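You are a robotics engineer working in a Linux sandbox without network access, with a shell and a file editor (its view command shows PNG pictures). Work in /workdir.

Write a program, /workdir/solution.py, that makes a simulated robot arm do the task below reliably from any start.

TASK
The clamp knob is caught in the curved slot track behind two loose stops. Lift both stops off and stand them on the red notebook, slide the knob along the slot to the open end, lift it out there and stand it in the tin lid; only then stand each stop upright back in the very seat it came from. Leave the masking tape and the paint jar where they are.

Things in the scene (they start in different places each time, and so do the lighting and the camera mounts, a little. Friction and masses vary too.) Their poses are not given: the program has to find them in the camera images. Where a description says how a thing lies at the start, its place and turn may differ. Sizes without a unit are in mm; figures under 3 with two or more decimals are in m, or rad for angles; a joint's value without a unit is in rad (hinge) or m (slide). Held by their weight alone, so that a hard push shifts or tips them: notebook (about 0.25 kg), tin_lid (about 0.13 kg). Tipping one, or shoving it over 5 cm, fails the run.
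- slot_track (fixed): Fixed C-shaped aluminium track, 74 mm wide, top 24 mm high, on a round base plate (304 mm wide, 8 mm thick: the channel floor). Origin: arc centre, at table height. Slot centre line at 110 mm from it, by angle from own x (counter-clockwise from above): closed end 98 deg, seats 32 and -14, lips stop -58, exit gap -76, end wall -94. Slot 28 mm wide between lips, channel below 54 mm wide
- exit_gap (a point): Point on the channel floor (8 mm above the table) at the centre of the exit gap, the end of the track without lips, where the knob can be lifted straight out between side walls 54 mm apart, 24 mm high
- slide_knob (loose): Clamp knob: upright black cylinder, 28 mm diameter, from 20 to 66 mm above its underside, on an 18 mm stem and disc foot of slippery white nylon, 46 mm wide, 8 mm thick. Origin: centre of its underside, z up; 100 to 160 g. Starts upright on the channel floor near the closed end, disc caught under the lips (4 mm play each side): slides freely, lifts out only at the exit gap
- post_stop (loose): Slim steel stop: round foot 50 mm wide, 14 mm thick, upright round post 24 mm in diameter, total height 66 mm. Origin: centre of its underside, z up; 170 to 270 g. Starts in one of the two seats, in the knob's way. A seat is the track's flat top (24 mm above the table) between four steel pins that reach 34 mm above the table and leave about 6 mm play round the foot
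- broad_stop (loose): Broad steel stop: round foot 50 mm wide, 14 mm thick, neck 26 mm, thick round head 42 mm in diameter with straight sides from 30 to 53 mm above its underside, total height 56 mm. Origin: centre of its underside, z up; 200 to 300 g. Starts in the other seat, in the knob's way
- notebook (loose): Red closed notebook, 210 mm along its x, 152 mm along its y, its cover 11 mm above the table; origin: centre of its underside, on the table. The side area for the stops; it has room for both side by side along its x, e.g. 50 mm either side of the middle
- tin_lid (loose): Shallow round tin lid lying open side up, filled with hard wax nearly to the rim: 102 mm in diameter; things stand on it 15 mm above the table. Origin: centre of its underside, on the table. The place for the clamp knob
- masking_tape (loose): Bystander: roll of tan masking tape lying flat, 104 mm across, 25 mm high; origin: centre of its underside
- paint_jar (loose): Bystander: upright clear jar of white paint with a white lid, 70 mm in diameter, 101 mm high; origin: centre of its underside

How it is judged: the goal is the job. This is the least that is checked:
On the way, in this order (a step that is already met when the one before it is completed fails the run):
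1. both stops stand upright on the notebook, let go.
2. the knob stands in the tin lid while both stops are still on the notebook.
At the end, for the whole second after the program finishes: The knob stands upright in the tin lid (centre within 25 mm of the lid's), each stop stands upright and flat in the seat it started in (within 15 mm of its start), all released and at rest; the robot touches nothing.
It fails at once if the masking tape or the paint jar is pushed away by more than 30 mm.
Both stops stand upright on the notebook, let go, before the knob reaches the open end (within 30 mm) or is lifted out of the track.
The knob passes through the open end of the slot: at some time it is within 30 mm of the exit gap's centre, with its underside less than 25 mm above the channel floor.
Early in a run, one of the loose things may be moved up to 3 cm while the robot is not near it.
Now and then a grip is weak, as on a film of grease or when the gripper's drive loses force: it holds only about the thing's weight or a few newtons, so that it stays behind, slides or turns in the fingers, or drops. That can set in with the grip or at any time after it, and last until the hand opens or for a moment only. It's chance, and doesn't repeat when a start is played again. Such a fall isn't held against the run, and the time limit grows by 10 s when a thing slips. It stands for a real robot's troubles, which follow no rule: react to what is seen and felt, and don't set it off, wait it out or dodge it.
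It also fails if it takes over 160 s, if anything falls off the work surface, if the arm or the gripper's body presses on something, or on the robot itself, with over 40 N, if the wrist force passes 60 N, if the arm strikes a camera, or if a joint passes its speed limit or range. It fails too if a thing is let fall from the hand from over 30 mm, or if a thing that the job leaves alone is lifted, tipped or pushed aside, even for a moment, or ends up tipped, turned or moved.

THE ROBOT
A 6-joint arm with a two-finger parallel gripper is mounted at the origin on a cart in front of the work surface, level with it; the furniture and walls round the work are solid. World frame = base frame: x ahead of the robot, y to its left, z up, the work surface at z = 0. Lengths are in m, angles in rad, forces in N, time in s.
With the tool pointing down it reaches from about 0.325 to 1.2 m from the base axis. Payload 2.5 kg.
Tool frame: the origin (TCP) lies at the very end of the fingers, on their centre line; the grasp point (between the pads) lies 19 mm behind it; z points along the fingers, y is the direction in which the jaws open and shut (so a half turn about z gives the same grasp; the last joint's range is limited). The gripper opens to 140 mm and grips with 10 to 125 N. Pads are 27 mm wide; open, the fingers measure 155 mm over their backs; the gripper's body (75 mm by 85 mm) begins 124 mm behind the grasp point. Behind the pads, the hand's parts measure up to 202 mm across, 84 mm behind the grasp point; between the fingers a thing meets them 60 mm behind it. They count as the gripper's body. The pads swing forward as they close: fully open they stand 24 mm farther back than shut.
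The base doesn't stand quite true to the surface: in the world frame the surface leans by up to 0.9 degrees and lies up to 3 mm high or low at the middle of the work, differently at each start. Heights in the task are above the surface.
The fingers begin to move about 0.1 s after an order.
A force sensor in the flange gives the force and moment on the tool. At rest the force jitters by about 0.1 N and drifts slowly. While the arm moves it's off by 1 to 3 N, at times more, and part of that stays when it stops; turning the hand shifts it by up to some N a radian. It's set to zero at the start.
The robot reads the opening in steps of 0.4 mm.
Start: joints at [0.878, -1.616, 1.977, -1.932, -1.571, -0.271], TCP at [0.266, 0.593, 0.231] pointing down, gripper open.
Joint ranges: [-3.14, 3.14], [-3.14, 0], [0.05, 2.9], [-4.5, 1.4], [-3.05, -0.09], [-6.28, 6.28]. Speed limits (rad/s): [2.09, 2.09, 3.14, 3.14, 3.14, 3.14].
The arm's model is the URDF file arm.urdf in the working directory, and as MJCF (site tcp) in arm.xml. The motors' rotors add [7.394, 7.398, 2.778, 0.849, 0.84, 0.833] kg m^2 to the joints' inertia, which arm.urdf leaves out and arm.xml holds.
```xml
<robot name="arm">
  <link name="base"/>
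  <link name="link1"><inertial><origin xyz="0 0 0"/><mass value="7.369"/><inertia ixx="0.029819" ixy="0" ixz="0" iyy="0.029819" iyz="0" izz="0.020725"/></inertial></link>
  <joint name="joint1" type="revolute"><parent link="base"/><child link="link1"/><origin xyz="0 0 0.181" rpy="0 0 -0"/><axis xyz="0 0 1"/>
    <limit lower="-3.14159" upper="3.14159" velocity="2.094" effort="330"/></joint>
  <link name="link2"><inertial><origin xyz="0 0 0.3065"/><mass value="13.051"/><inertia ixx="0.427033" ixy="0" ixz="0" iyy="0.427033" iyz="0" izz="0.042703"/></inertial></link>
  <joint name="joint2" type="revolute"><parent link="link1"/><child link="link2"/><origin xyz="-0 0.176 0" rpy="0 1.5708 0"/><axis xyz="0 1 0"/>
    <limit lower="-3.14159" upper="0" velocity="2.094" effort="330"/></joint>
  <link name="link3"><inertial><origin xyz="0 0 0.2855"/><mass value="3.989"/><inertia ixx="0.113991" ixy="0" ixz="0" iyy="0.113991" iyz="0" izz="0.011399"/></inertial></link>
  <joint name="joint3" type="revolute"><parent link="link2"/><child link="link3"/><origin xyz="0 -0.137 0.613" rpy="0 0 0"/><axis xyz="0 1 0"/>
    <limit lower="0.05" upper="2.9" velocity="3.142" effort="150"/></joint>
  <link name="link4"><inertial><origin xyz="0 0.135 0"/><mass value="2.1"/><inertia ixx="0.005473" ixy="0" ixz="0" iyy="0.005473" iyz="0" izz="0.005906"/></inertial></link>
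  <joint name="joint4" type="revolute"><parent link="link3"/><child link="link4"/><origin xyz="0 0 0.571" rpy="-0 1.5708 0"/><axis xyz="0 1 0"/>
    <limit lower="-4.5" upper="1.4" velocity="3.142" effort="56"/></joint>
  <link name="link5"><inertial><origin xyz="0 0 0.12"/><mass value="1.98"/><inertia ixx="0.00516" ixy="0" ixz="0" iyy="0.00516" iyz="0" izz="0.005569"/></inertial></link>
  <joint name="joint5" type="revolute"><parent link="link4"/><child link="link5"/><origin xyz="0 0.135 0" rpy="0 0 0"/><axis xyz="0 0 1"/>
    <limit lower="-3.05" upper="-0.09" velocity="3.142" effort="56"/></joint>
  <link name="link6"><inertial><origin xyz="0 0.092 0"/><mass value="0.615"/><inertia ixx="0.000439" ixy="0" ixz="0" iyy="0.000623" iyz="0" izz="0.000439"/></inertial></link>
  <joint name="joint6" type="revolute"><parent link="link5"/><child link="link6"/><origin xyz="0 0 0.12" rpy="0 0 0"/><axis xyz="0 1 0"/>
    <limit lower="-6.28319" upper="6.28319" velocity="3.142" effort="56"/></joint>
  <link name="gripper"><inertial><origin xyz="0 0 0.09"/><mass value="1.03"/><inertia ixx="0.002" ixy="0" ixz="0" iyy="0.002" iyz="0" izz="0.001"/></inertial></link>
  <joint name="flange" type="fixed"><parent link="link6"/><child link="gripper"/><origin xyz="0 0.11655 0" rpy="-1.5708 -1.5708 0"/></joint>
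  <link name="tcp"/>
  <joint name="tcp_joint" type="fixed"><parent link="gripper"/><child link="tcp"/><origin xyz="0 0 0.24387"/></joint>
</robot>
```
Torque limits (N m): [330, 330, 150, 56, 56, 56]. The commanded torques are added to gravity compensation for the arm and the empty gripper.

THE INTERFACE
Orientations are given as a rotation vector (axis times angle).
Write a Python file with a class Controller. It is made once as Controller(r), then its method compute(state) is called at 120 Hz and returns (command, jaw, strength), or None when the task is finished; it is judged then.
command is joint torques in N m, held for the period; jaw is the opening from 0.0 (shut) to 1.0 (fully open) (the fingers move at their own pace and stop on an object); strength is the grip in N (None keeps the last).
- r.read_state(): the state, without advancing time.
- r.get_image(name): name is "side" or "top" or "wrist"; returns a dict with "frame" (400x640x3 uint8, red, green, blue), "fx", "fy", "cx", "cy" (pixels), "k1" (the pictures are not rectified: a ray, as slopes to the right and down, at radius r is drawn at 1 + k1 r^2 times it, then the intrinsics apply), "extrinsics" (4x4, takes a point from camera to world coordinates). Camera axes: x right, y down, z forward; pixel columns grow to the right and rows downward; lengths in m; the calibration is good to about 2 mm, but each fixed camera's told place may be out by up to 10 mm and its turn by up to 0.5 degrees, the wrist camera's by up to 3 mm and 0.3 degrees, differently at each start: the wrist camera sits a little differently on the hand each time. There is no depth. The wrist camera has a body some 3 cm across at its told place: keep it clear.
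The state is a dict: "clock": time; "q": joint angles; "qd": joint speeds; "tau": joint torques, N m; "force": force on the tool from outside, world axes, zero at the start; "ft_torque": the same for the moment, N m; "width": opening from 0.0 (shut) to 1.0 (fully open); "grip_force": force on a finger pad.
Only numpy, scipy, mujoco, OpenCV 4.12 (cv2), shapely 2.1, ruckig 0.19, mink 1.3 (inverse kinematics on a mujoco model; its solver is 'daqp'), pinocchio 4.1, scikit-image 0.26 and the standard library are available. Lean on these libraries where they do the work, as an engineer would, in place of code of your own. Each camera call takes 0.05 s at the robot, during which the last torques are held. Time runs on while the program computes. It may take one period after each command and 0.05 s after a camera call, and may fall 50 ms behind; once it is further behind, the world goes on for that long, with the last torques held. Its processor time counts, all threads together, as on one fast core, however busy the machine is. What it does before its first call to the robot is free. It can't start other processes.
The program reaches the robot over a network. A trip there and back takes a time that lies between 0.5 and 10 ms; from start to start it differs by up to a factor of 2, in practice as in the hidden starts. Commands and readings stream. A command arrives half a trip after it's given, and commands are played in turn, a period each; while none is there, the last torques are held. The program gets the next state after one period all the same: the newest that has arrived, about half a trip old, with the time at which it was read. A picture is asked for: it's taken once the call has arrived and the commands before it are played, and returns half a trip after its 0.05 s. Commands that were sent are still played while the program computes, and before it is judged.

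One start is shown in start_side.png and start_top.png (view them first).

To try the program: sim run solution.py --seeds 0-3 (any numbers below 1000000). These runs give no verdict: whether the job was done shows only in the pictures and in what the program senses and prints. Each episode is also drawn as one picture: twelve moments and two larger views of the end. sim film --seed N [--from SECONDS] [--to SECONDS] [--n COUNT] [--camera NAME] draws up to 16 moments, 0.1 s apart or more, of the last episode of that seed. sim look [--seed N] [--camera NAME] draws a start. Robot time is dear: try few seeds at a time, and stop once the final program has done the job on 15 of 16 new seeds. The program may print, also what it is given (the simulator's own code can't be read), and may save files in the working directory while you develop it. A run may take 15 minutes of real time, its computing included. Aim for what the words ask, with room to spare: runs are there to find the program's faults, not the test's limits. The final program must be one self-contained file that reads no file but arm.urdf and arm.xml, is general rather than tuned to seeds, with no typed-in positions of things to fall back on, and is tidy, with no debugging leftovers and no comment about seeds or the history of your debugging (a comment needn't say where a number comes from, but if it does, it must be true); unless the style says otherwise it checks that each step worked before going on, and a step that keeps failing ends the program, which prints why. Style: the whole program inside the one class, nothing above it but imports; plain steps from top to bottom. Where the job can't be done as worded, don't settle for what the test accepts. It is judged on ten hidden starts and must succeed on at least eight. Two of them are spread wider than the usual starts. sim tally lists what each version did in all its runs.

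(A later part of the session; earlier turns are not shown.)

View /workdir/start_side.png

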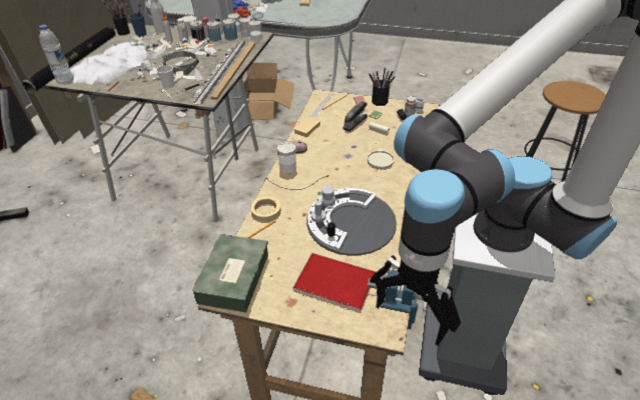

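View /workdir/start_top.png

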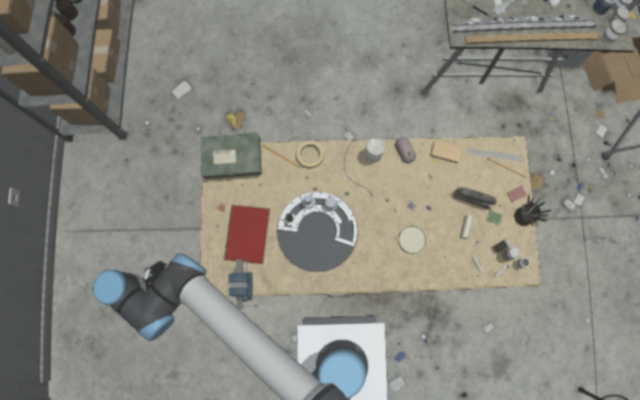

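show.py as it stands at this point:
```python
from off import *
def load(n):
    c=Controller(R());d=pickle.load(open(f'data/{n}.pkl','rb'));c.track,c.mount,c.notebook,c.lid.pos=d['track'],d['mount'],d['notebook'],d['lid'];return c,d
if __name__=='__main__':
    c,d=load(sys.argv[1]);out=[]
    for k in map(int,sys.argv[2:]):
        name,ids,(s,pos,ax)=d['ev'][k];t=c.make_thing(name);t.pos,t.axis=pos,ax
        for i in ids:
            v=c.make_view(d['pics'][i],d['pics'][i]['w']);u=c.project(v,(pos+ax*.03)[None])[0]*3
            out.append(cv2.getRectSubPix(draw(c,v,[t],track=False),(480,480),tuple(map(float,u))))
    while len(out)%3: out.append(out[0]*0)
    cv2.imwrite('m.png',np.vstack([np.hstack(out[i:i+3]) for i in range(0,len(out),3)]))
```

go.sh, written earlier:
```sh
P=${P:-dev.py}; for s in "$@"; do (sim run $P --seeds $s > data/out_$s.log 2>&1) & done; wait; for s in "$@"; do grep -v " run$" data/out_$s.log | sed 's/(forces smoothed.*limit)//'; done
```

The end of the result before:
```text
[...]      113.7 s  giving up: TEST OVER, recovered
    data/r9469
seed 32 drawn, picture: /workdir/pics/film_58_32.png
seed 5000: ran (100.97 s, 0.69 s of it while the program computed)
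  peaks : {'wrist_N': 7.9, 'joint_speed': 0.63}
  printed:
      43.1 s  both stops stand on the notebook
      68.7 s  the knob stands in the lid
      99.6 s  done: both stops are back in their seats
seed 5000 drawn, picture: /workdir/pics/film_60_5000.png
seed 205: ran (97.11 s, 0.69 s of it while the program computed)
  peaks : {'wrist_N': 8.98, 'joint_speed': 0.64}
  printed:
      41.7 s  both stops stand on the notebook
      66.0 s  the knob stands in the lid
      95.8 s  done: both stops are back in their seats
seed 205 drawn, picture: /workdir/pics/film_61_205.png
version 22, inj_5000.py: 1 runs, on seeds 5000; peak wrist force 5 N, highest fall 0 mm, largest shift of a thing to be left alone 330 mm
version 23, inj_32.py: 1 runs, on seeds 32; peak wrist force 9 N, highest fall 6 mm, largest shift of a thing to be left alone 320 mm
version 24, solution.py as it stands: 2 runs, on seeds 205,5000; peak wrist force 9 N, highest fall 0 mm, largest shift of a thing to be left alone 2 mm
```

```bash
cd /workdir; cat > bump.txt <<'E'

Logged=Controller
class Controller(Logged):
    t0=None
    def carry(s,*a):
        s.t0=s.t0 or s.state['clock']+1.8
        yield from super().carry(*a)
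    def compute(s,st):
        if s.t0 and 0<st['clock']-s.t0<.4: st=dict(st,force=st['force']+[0,-15,0])
        return super().compute(st)
    def bring(s,*a):
        yield from super().bring(*a)
        raise RuntimeError('TEST OVER')
E
sh bu.sh 5000,0,0; sed -n '/SAY/,$p' data/r61558.txt; sim tally | tail -1
```

```text
seed 5000: ran (38.43 s, 0.82 s of it while the program computed)
  peaks : {'wrist_N': 5.88, 'joint_speed': 0.63}
  printed:
      19.0 s  the post stop or the hand met something on the way
      25.1 s  the post stop is 292 mm from its goal and leans 0 deg
      37.1 s  giving up: TEST OVER
    data/r61558
seed 5000 drawn, picture: /workdir/pics/film_62_5000.png
  19.0   SAY the post stop or the hand met something on the way
  22.1   set post stop [0.4935 0.1166 0.0043] h 8.0 w 22.3
  25.1   fit 19 post stop [10] 0.51 [0.4939 0.1157 0.0043] h 8.0 tilt 0
  25.1   SAY the post stop is 292 mm from its goal and leans 0 deg
  28.5   inhand post stop 11 x 0.5
  29.9   inhand post stop 12 slip -0.5
  34.9   set post stop [0.4712 0.4071 0.0073] h 11.0 w 22.3
  37.1   fit 20 post stop [13] 0.64 [0.4713 0.4072 0.0073] h 11.0 tilt 0
  37.1   SAY giving up: TEST OVER
version 25, inj_5000.py: 1 runs, on seeds 5000; peak wrist force 6 N, highest fall 0 mm, largest shift of a thing to be left alone 330 mm
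```

```bash
cd /workdir; export P=solution.py; for b in 6000 6004 6008 6012; do sh go.sh $(seq $b $((b+3))); done | grep -vE "drawn|printed|both stops stand|knob stands in"; python -c "
import cv2,glob,numpy as np
o=[]
for s in range(6000,6016):
    i=cv2.imread(glob.glob(f'pics/film_*_{s}.png')[0]);a=np.hstack([cv2.resize(i[770:1050,140:460],(280,245)),cv2.resize(i[820:1010,760:1070],(400,245))]);cv2.putText(a,str(s),(285,20),0,.7,(0,255,255),2);o.append(a)
o+=[o[0]*0]*2
cv2.imwrite('m.png',np.vstack([np.hstack(o[i:i+3]) for i in range(0,18,3)]))"; sim tally | tail -4; awk 'length>100' solution.py; grep -niE "seed|debug|pickle|dbg" solution.py; grep -nE "^[a-zA-Z]" solution.py
```

View /workdir/m.png

```text
seed 6000: ran (98.58 s, 0.72 s of it while the program computed)
  peaks : {'wrist_N': 7.99, 'joint_speed': 0.69}
      48.0 s  the grip on the knob is weak
      50.0 s  the knob is 413 mm from its goal and leans 0 deg
      97.2 s  done: both stops are back in their seats
seed 6001: ran (100.82 s, 0.7 s of it while the program computed)
  peaks : {'wrist_N': 7.78, 'joint_speed': 0.66}
      99.5 s  done: both stops are back in their seats
seed 6002: ran (95.63 s, 0.71 s of it while the program computed)
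  peaks : {'wrist_N': 8.36, 'joint_speed': 0.68}
      94.3 s  done: both stops are back in their seats
seed 6003: ran (97.53 s, 0.67 s of it while the program computed)
  peaks : {'wrist_N': 11.36, 'joint_speed': 0.66}
      96.2 s  done: both stops are back in their seats
seed 6004: ran (115.63 s, 0.71 s of it while the program computed)
  peaks : {'wrist_N': 9.2, 'joint_speed': 0.74}
      43.7 s  unlike the task's wording, the knob stands outside the slot: feeding it in to the closed end, to do the job from there
     114.3 s  done: both stops are back in their seats
seed 6005: ran (123.62 s, 0.74 s of it while the program computed)
  peaks : {'wrist_N': 8.34, 'joint_speed': 0.64}
      45.1 s  unlike the task's wording, the knob stands outside the slot: feeding it in to the closed end, to do the job from there
      71.9 s  the grip on the knob is weak
      73.9 s  the knob is 522 mm from its goal and leans 0 deg
     122.3 s  done: both stops are back in their seats
seed 6006: ran (102.17 s, 0.69 s of it while the program computed)
  peaks : {'wrist_N': 8.69, 'joint_speed': 0.65}
      50.5 s  the grip on the knob is weak
      52.5 s  the knob is 368 mm from its goal and leans 0 deg
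     100.8 s  done: both stops are back in their seats
seed 6007: ran (1.82 s)
  peaks : {'wrist_N': 0.45, 'joint_speed': 0.0}
       0.5 s  giving up: the top camera shows no notebook
seed 6008: ran (157.28 s, 0.72 s of it while the program computed)
  peaks : {'wrist_N': 8.32, 'joint_speed': 0.65}
      46.9 s  unlike the task's wording, the knob stands outside the slot: feeding it in to the closed end, to do the job from there
      52.3 s  the grip on the knob gave way while carrying
      56.8 s  the knob is 180 mm from its goal and leans 0 deg
      90.9 s  the knob slipped in the fingers
      97.3 s  the knob is 191 mm from its goal and leans 0 deg
     102.6 s  the knob slipped in the fingers
     109.2 s  the knob is 191 mm from its goal and leans 0 deg
     114.3 s  the knob slipped in the fingers
     120.8 s  the knob is 191 mm from its goal and leans 0 deg
     125.9 s  the knob slipped in the fingers
     132.5 s  the knob is 191 mm from its goal and leans 0 deg
     137.7 s  the knob slipped in the fingers
     144.2 s  the knob is 191 mm from its goal and leans 0 deg
     149.4 s  the knob slipped in the fingers
     155.9 s  giving up: the knob keeps missing its goal
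seed 6009: ran (100.67 s, 0.73 s of it while the program computed)
  peaks : {'wrist_N': 7.93, 'joint_speed': 0.67}
      99.3 s  done: both stops are back in their seats
seed 6010: ran (119.62 s, 0.73 s of it while the program computed)
  peaks : {'wrist_N': 7.88, 'joint_speed': 0.66}
      46.0 s  unlike the task's wording, the knob stands outside the slot: feeding it in to the closed end, to do the job from there
     118.3 s  done: both stops are back in their seats
seed 6011: ran (100.95 s, 0.71 s of it while the program computed)
  peaks : {'wrist_N': 7.51, 'joint_speed': 0.64}
      99.6 s  done: both stops are back in their seats
seed 6012: ran (94.51 s, 0.7 s of it while the program computed)
  peaks : {'wrist_N': 9.2, 'joint_speed': 0.67}
      93.2 s  done: both stops are back in their seats
seed 6013: ran (118.86 s, 0.74 s of it while the program computed)
  peaks : {'wrist_N': 9.74, 'joint_speed': 0.67}
      45.4 s  unlike the task's wording, the knob stands outside the slot: feeding it in to the closed end, to do the job from there
     117.5 s  done: both stops are back in their seats
seed 6014: ran (94.04 s, 0.73 s of it while the program computed)
  peaks : {'wrist_N': 8.91, 'joint_speed': 0.72}
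      92.7 s  done: both stops are back in their seats
seed 6015: ran (101.74 s, 0.76 s of it while the program computed)
  peaks : {'wrist_N': 8.14, 'joint_speed': 0.65}
     100.4 s  done: both stops are back in their seats
version 22, inj_5000.py: 1 runs, on seeds 5000; peak wrist force 5 N, highest fall 0 mm, largest shift of a thing to be left alone 330 mm
version 23, inj_32.py: 1 runs, on seeds 32; peak wrist force 9 N, highest fall 6 mm, largest shift of a thing to be left alone 320 mm
version 24, solution.py as it stands: 18 runs, on seeds 205,5000,6000-6015; peak wrist force 11 N, highest fall 0 mm, largest shift of a thing to be left alone 411 mm
version 25, inj_5000.py: 1 runs, on seeds 5000; peak wrist force 6 N, highest fall 0 mm, largest shift of a thing to be left alone 330 mm
1:import cv2
2:import mink
3:import mujoco
4:import numpy as np
5:import ruckig
6:import shapely
7:from scipy.interpolate import CubicSpline
8:from scipy.optimize import least_squares
9:from scipy.spatial.transform import Rotation
10:from shapely.geometry import LineString, MultiPoint, Point
11:from types import SimpleNamespace
14:class Controller:
```

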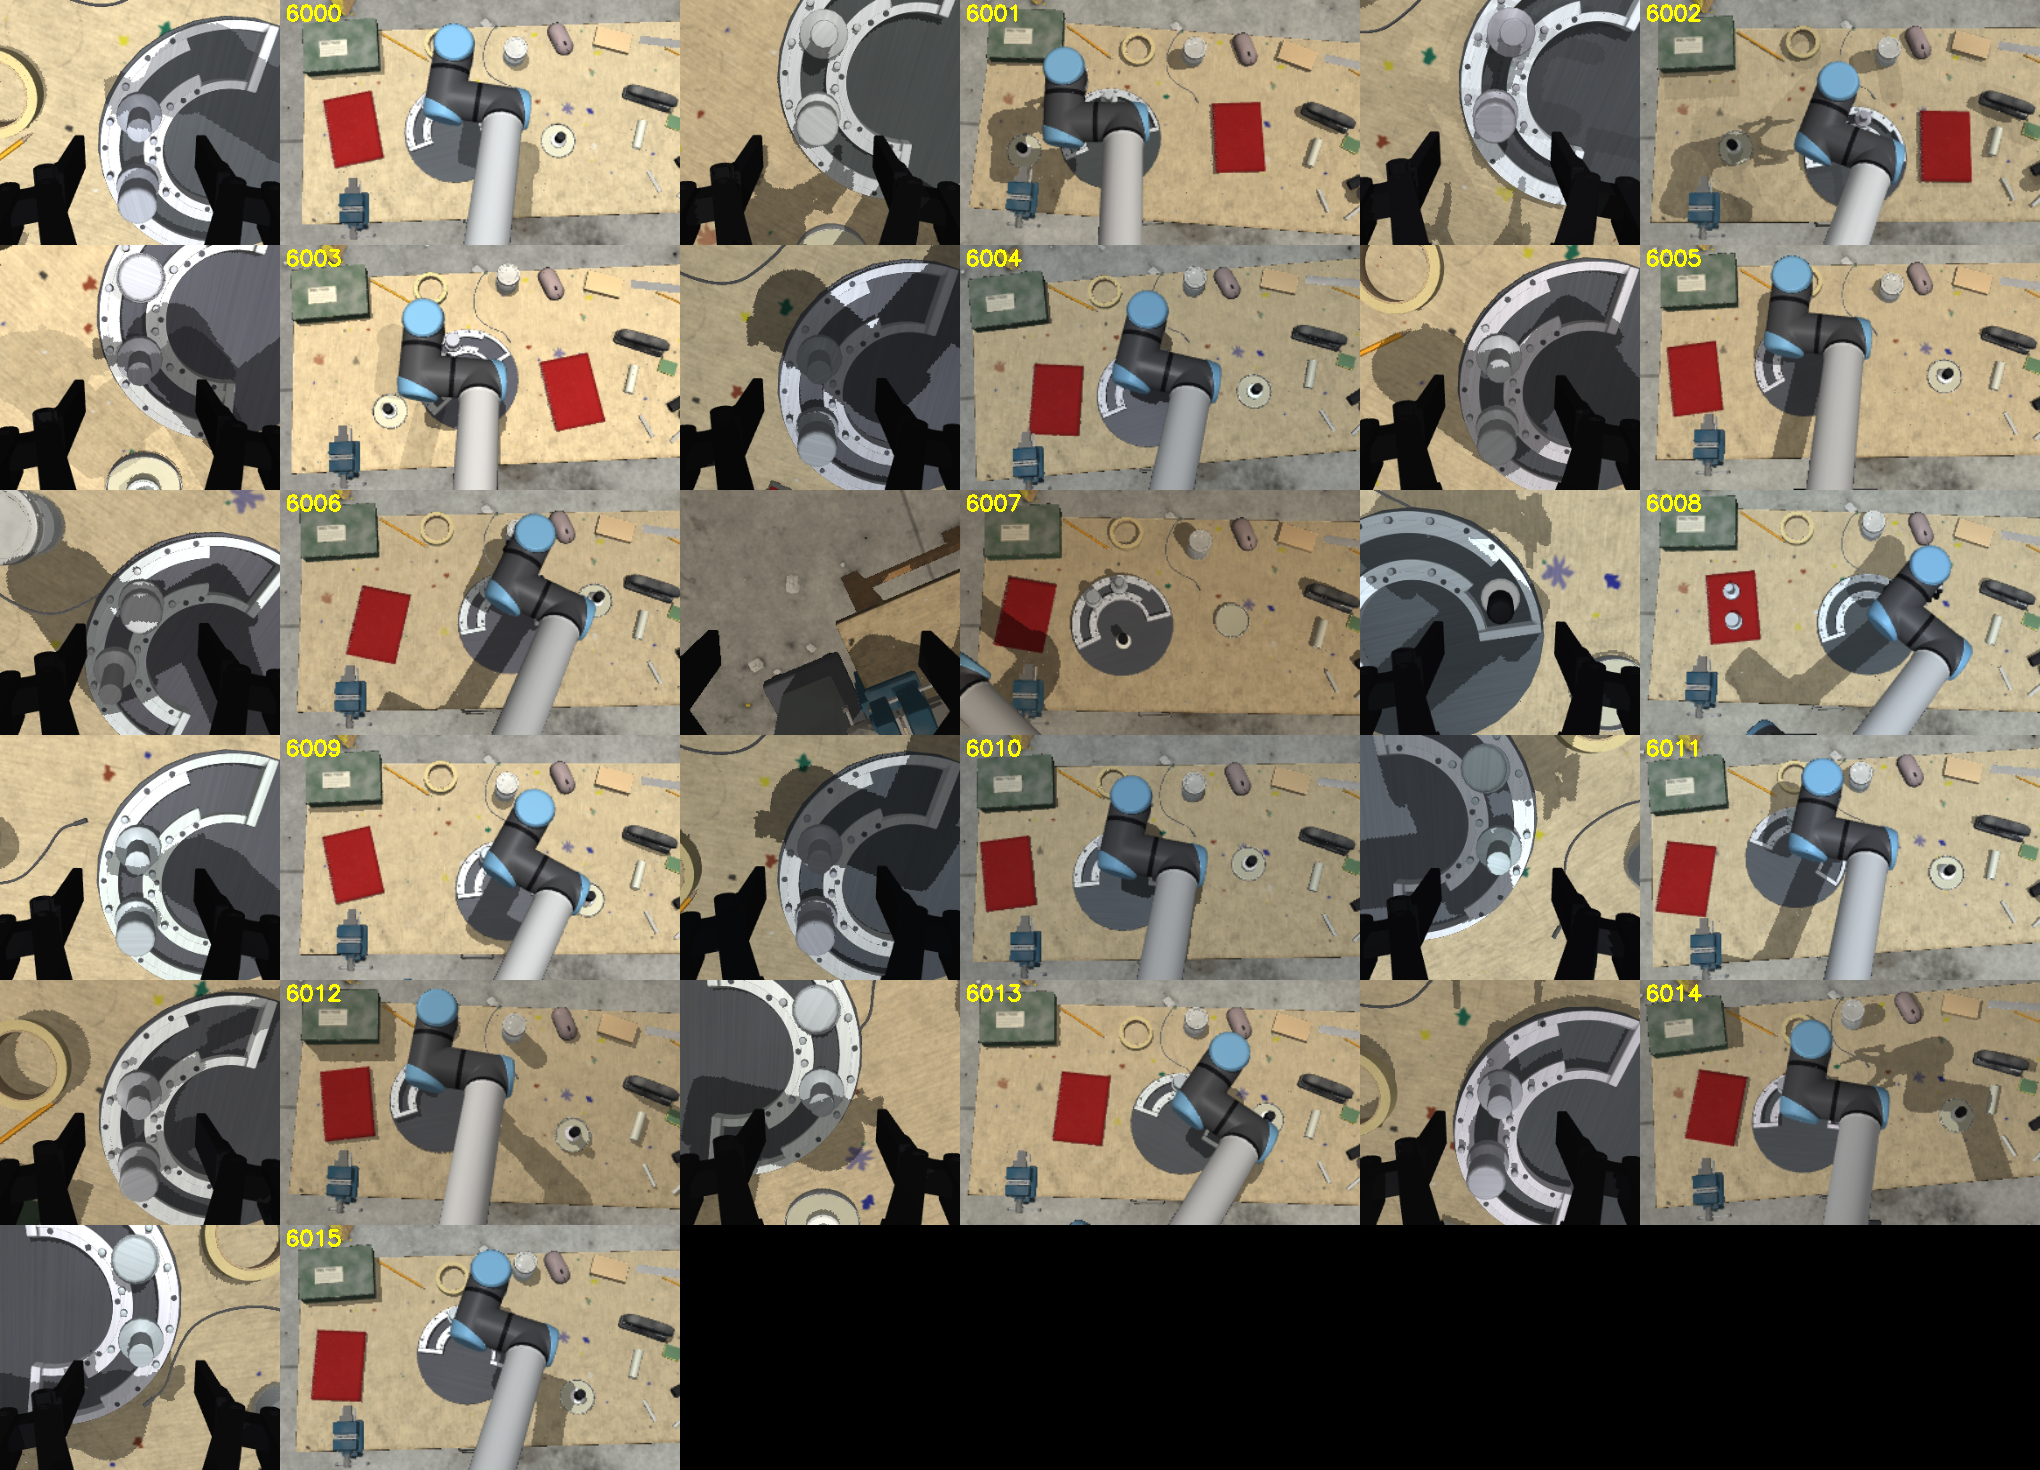

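```bash
cd /workdir; (cat dev.py; cat <<'E'

Logged=Controller
class Controller(Logged):
    n=0
    def say(s,t):
        super().say(t);s.n+='slipped in the fingers' in t
        if s.n==2: s.n=9;raise RuntimeError('TEST OVER')
E
) > t.py; P=t.py sh go.sh 6007 6008; a=$(grep -o 'r[0-9]*$' data/out_6008.log|tail -1); b=$(grep -o 'r[0-9]*$' data/out_6007.log|tail -1); grep inhand data/$a.txt; cat > off9.py <<E
from show import *
c,d=load('$b');v=c.make_view(d['pics'][0],False);print(v.shot['frame'][205:265:4,225].tolist())
out=[cv2.resize(np.hstack([v.shot['frame'][170:290,200:260,::-1],np.uint8(v.red[170:290,200:260,None].repeat(3,2)*255)]),(600,600))]
c,d=load('$a');t=c.knob
for l in [l.split() for l in open('data/$a.txt') if 'inhand knob' in l][-5:]:
    i=int(l[3]);v=c.make_view(d['pics'][i],True);p,R_,hp,ha=d['pics'][i]['hand'];t.pos=p+R_@hp;t.axis=R_@ha;s=np.arange(-.004,.05,.003)
    print(l,c.match(t,[v],t.pos-np.outer(s,c.up),np.tile(t.axis,(len(s),1)),'fine').round(2));out.append(draw(c,v,[t],track=False)[450:1050,650:1250])
cv2.imwrite('m.png',np.vstack([np.hstack(out[:3]),np.hstack(out[3:])]))
E
python off9.py
```

View /workdir/m.png

```text
seed 6007: ran (1.82 s)
  peaks : {'wrist_N': 0.45, 'joint_speed': 0.0}
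  printed:
       0.5 s  giving up: the top camera shows no notebook
    data/r83229
seed 6007 drawn, picture: /workdir/pics/film_80_6007.png
seed 6008: ran (94.4 s, 0.66 s of it while the program computed)
  peaks : {'wrist_N': 8.36, 'joint_speed': 0.65}
  printed:
      42.5 s  both stops stand on the notebook
      46.8 s  unlike the task's wording, the knob stands outside the slot: feeding it in to the closed end, to do the job from there
      81.1 s  the knob slipped in the fingers
      87.7 s  the knob is 191 mm from its goal and leans 0 deg
      93.0 s  the knob slipped in the fingers
      93.0 s  giving up: TEST OVER
    data/r60032
seed 6008 drawn, picture: /workdir/pics/film_79_6008.png
  16.6   inhand broad stop 8 x 0.0
  17.7   inhand broad stop 9 slip -0.5
  30.4   inhand post stop 12 x 0.0
  31.5   inhand post stop 13 slip 0.5
  50.4   inhand knob 21 x 0.0
  51.7   inhand knob 22 slip -0.5
  61.9   inhand knob 25 x 0.0
  74.0   inhand knob 28 x -0.5
  81.1   inhand knob 29 slip 40.5
  91.0   inhand knob 31 x 0.5
  93.0   inhand knob 32 slip 37.5
[[106, 66, 61], [109, 55, 52], [88, 49, 46], [75, 47, 43], [76, 47, 44], [76, 47, 43], [77, 48, 43], [75, 46, 42], [75, 47, 42], [123, 110, 91], [155, 141, 116], [152, 139, 114], [154, 141, 116], [154, 141, 115], [133, 121, 100]]
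['61.9', 'inhand', 'knob', '25', 'x', '0.0'] [0.33 0.36 0.39 0.32 0.25 0.17 0.14 0.13 0.11 0.08 0.07 0.1  0.1  0.11 0.17 0.18 0.14 0.09]
['74.0', 'inhand', 'knob', '28', 'x', '-0.5'] [ 0.28  0.29  0.29  0.28  0.18  0.12  0.06  0.03  0.03  0.02  0.01 -0.   -0.    0.02  0.05  0.09  0.1   0.07]
['81.1', 'inhand', 'knob', '29', 'slip', '40.5'] [-0.05  0.08  0.12  0.09  0.02 -0.    0.05  0.02 -0.   -0.02 -0.    0.09  0.08  0.1   0.13  0.14  0.12  0.08]
['91.0', 'inhand', 'knob', '31', 'x', '0.5'] [0.34 0.36 0.38 0.3  0.23 0.18 0.15 0.11 0.09 0.1  0.11 0.11 0.13 0.18 0.21 0.2  0.15 0.1 ]
['93.0', 'inhand', 'knob', '32', 'slip', '37.5'] [ 0.04  0.09  0.12  0.03 -0.03 -0.02  0.02 -0.   -0.05 -0.04  0.06  0.09  0.09  0.11  0.13  0.11  0.07  0.03]
```

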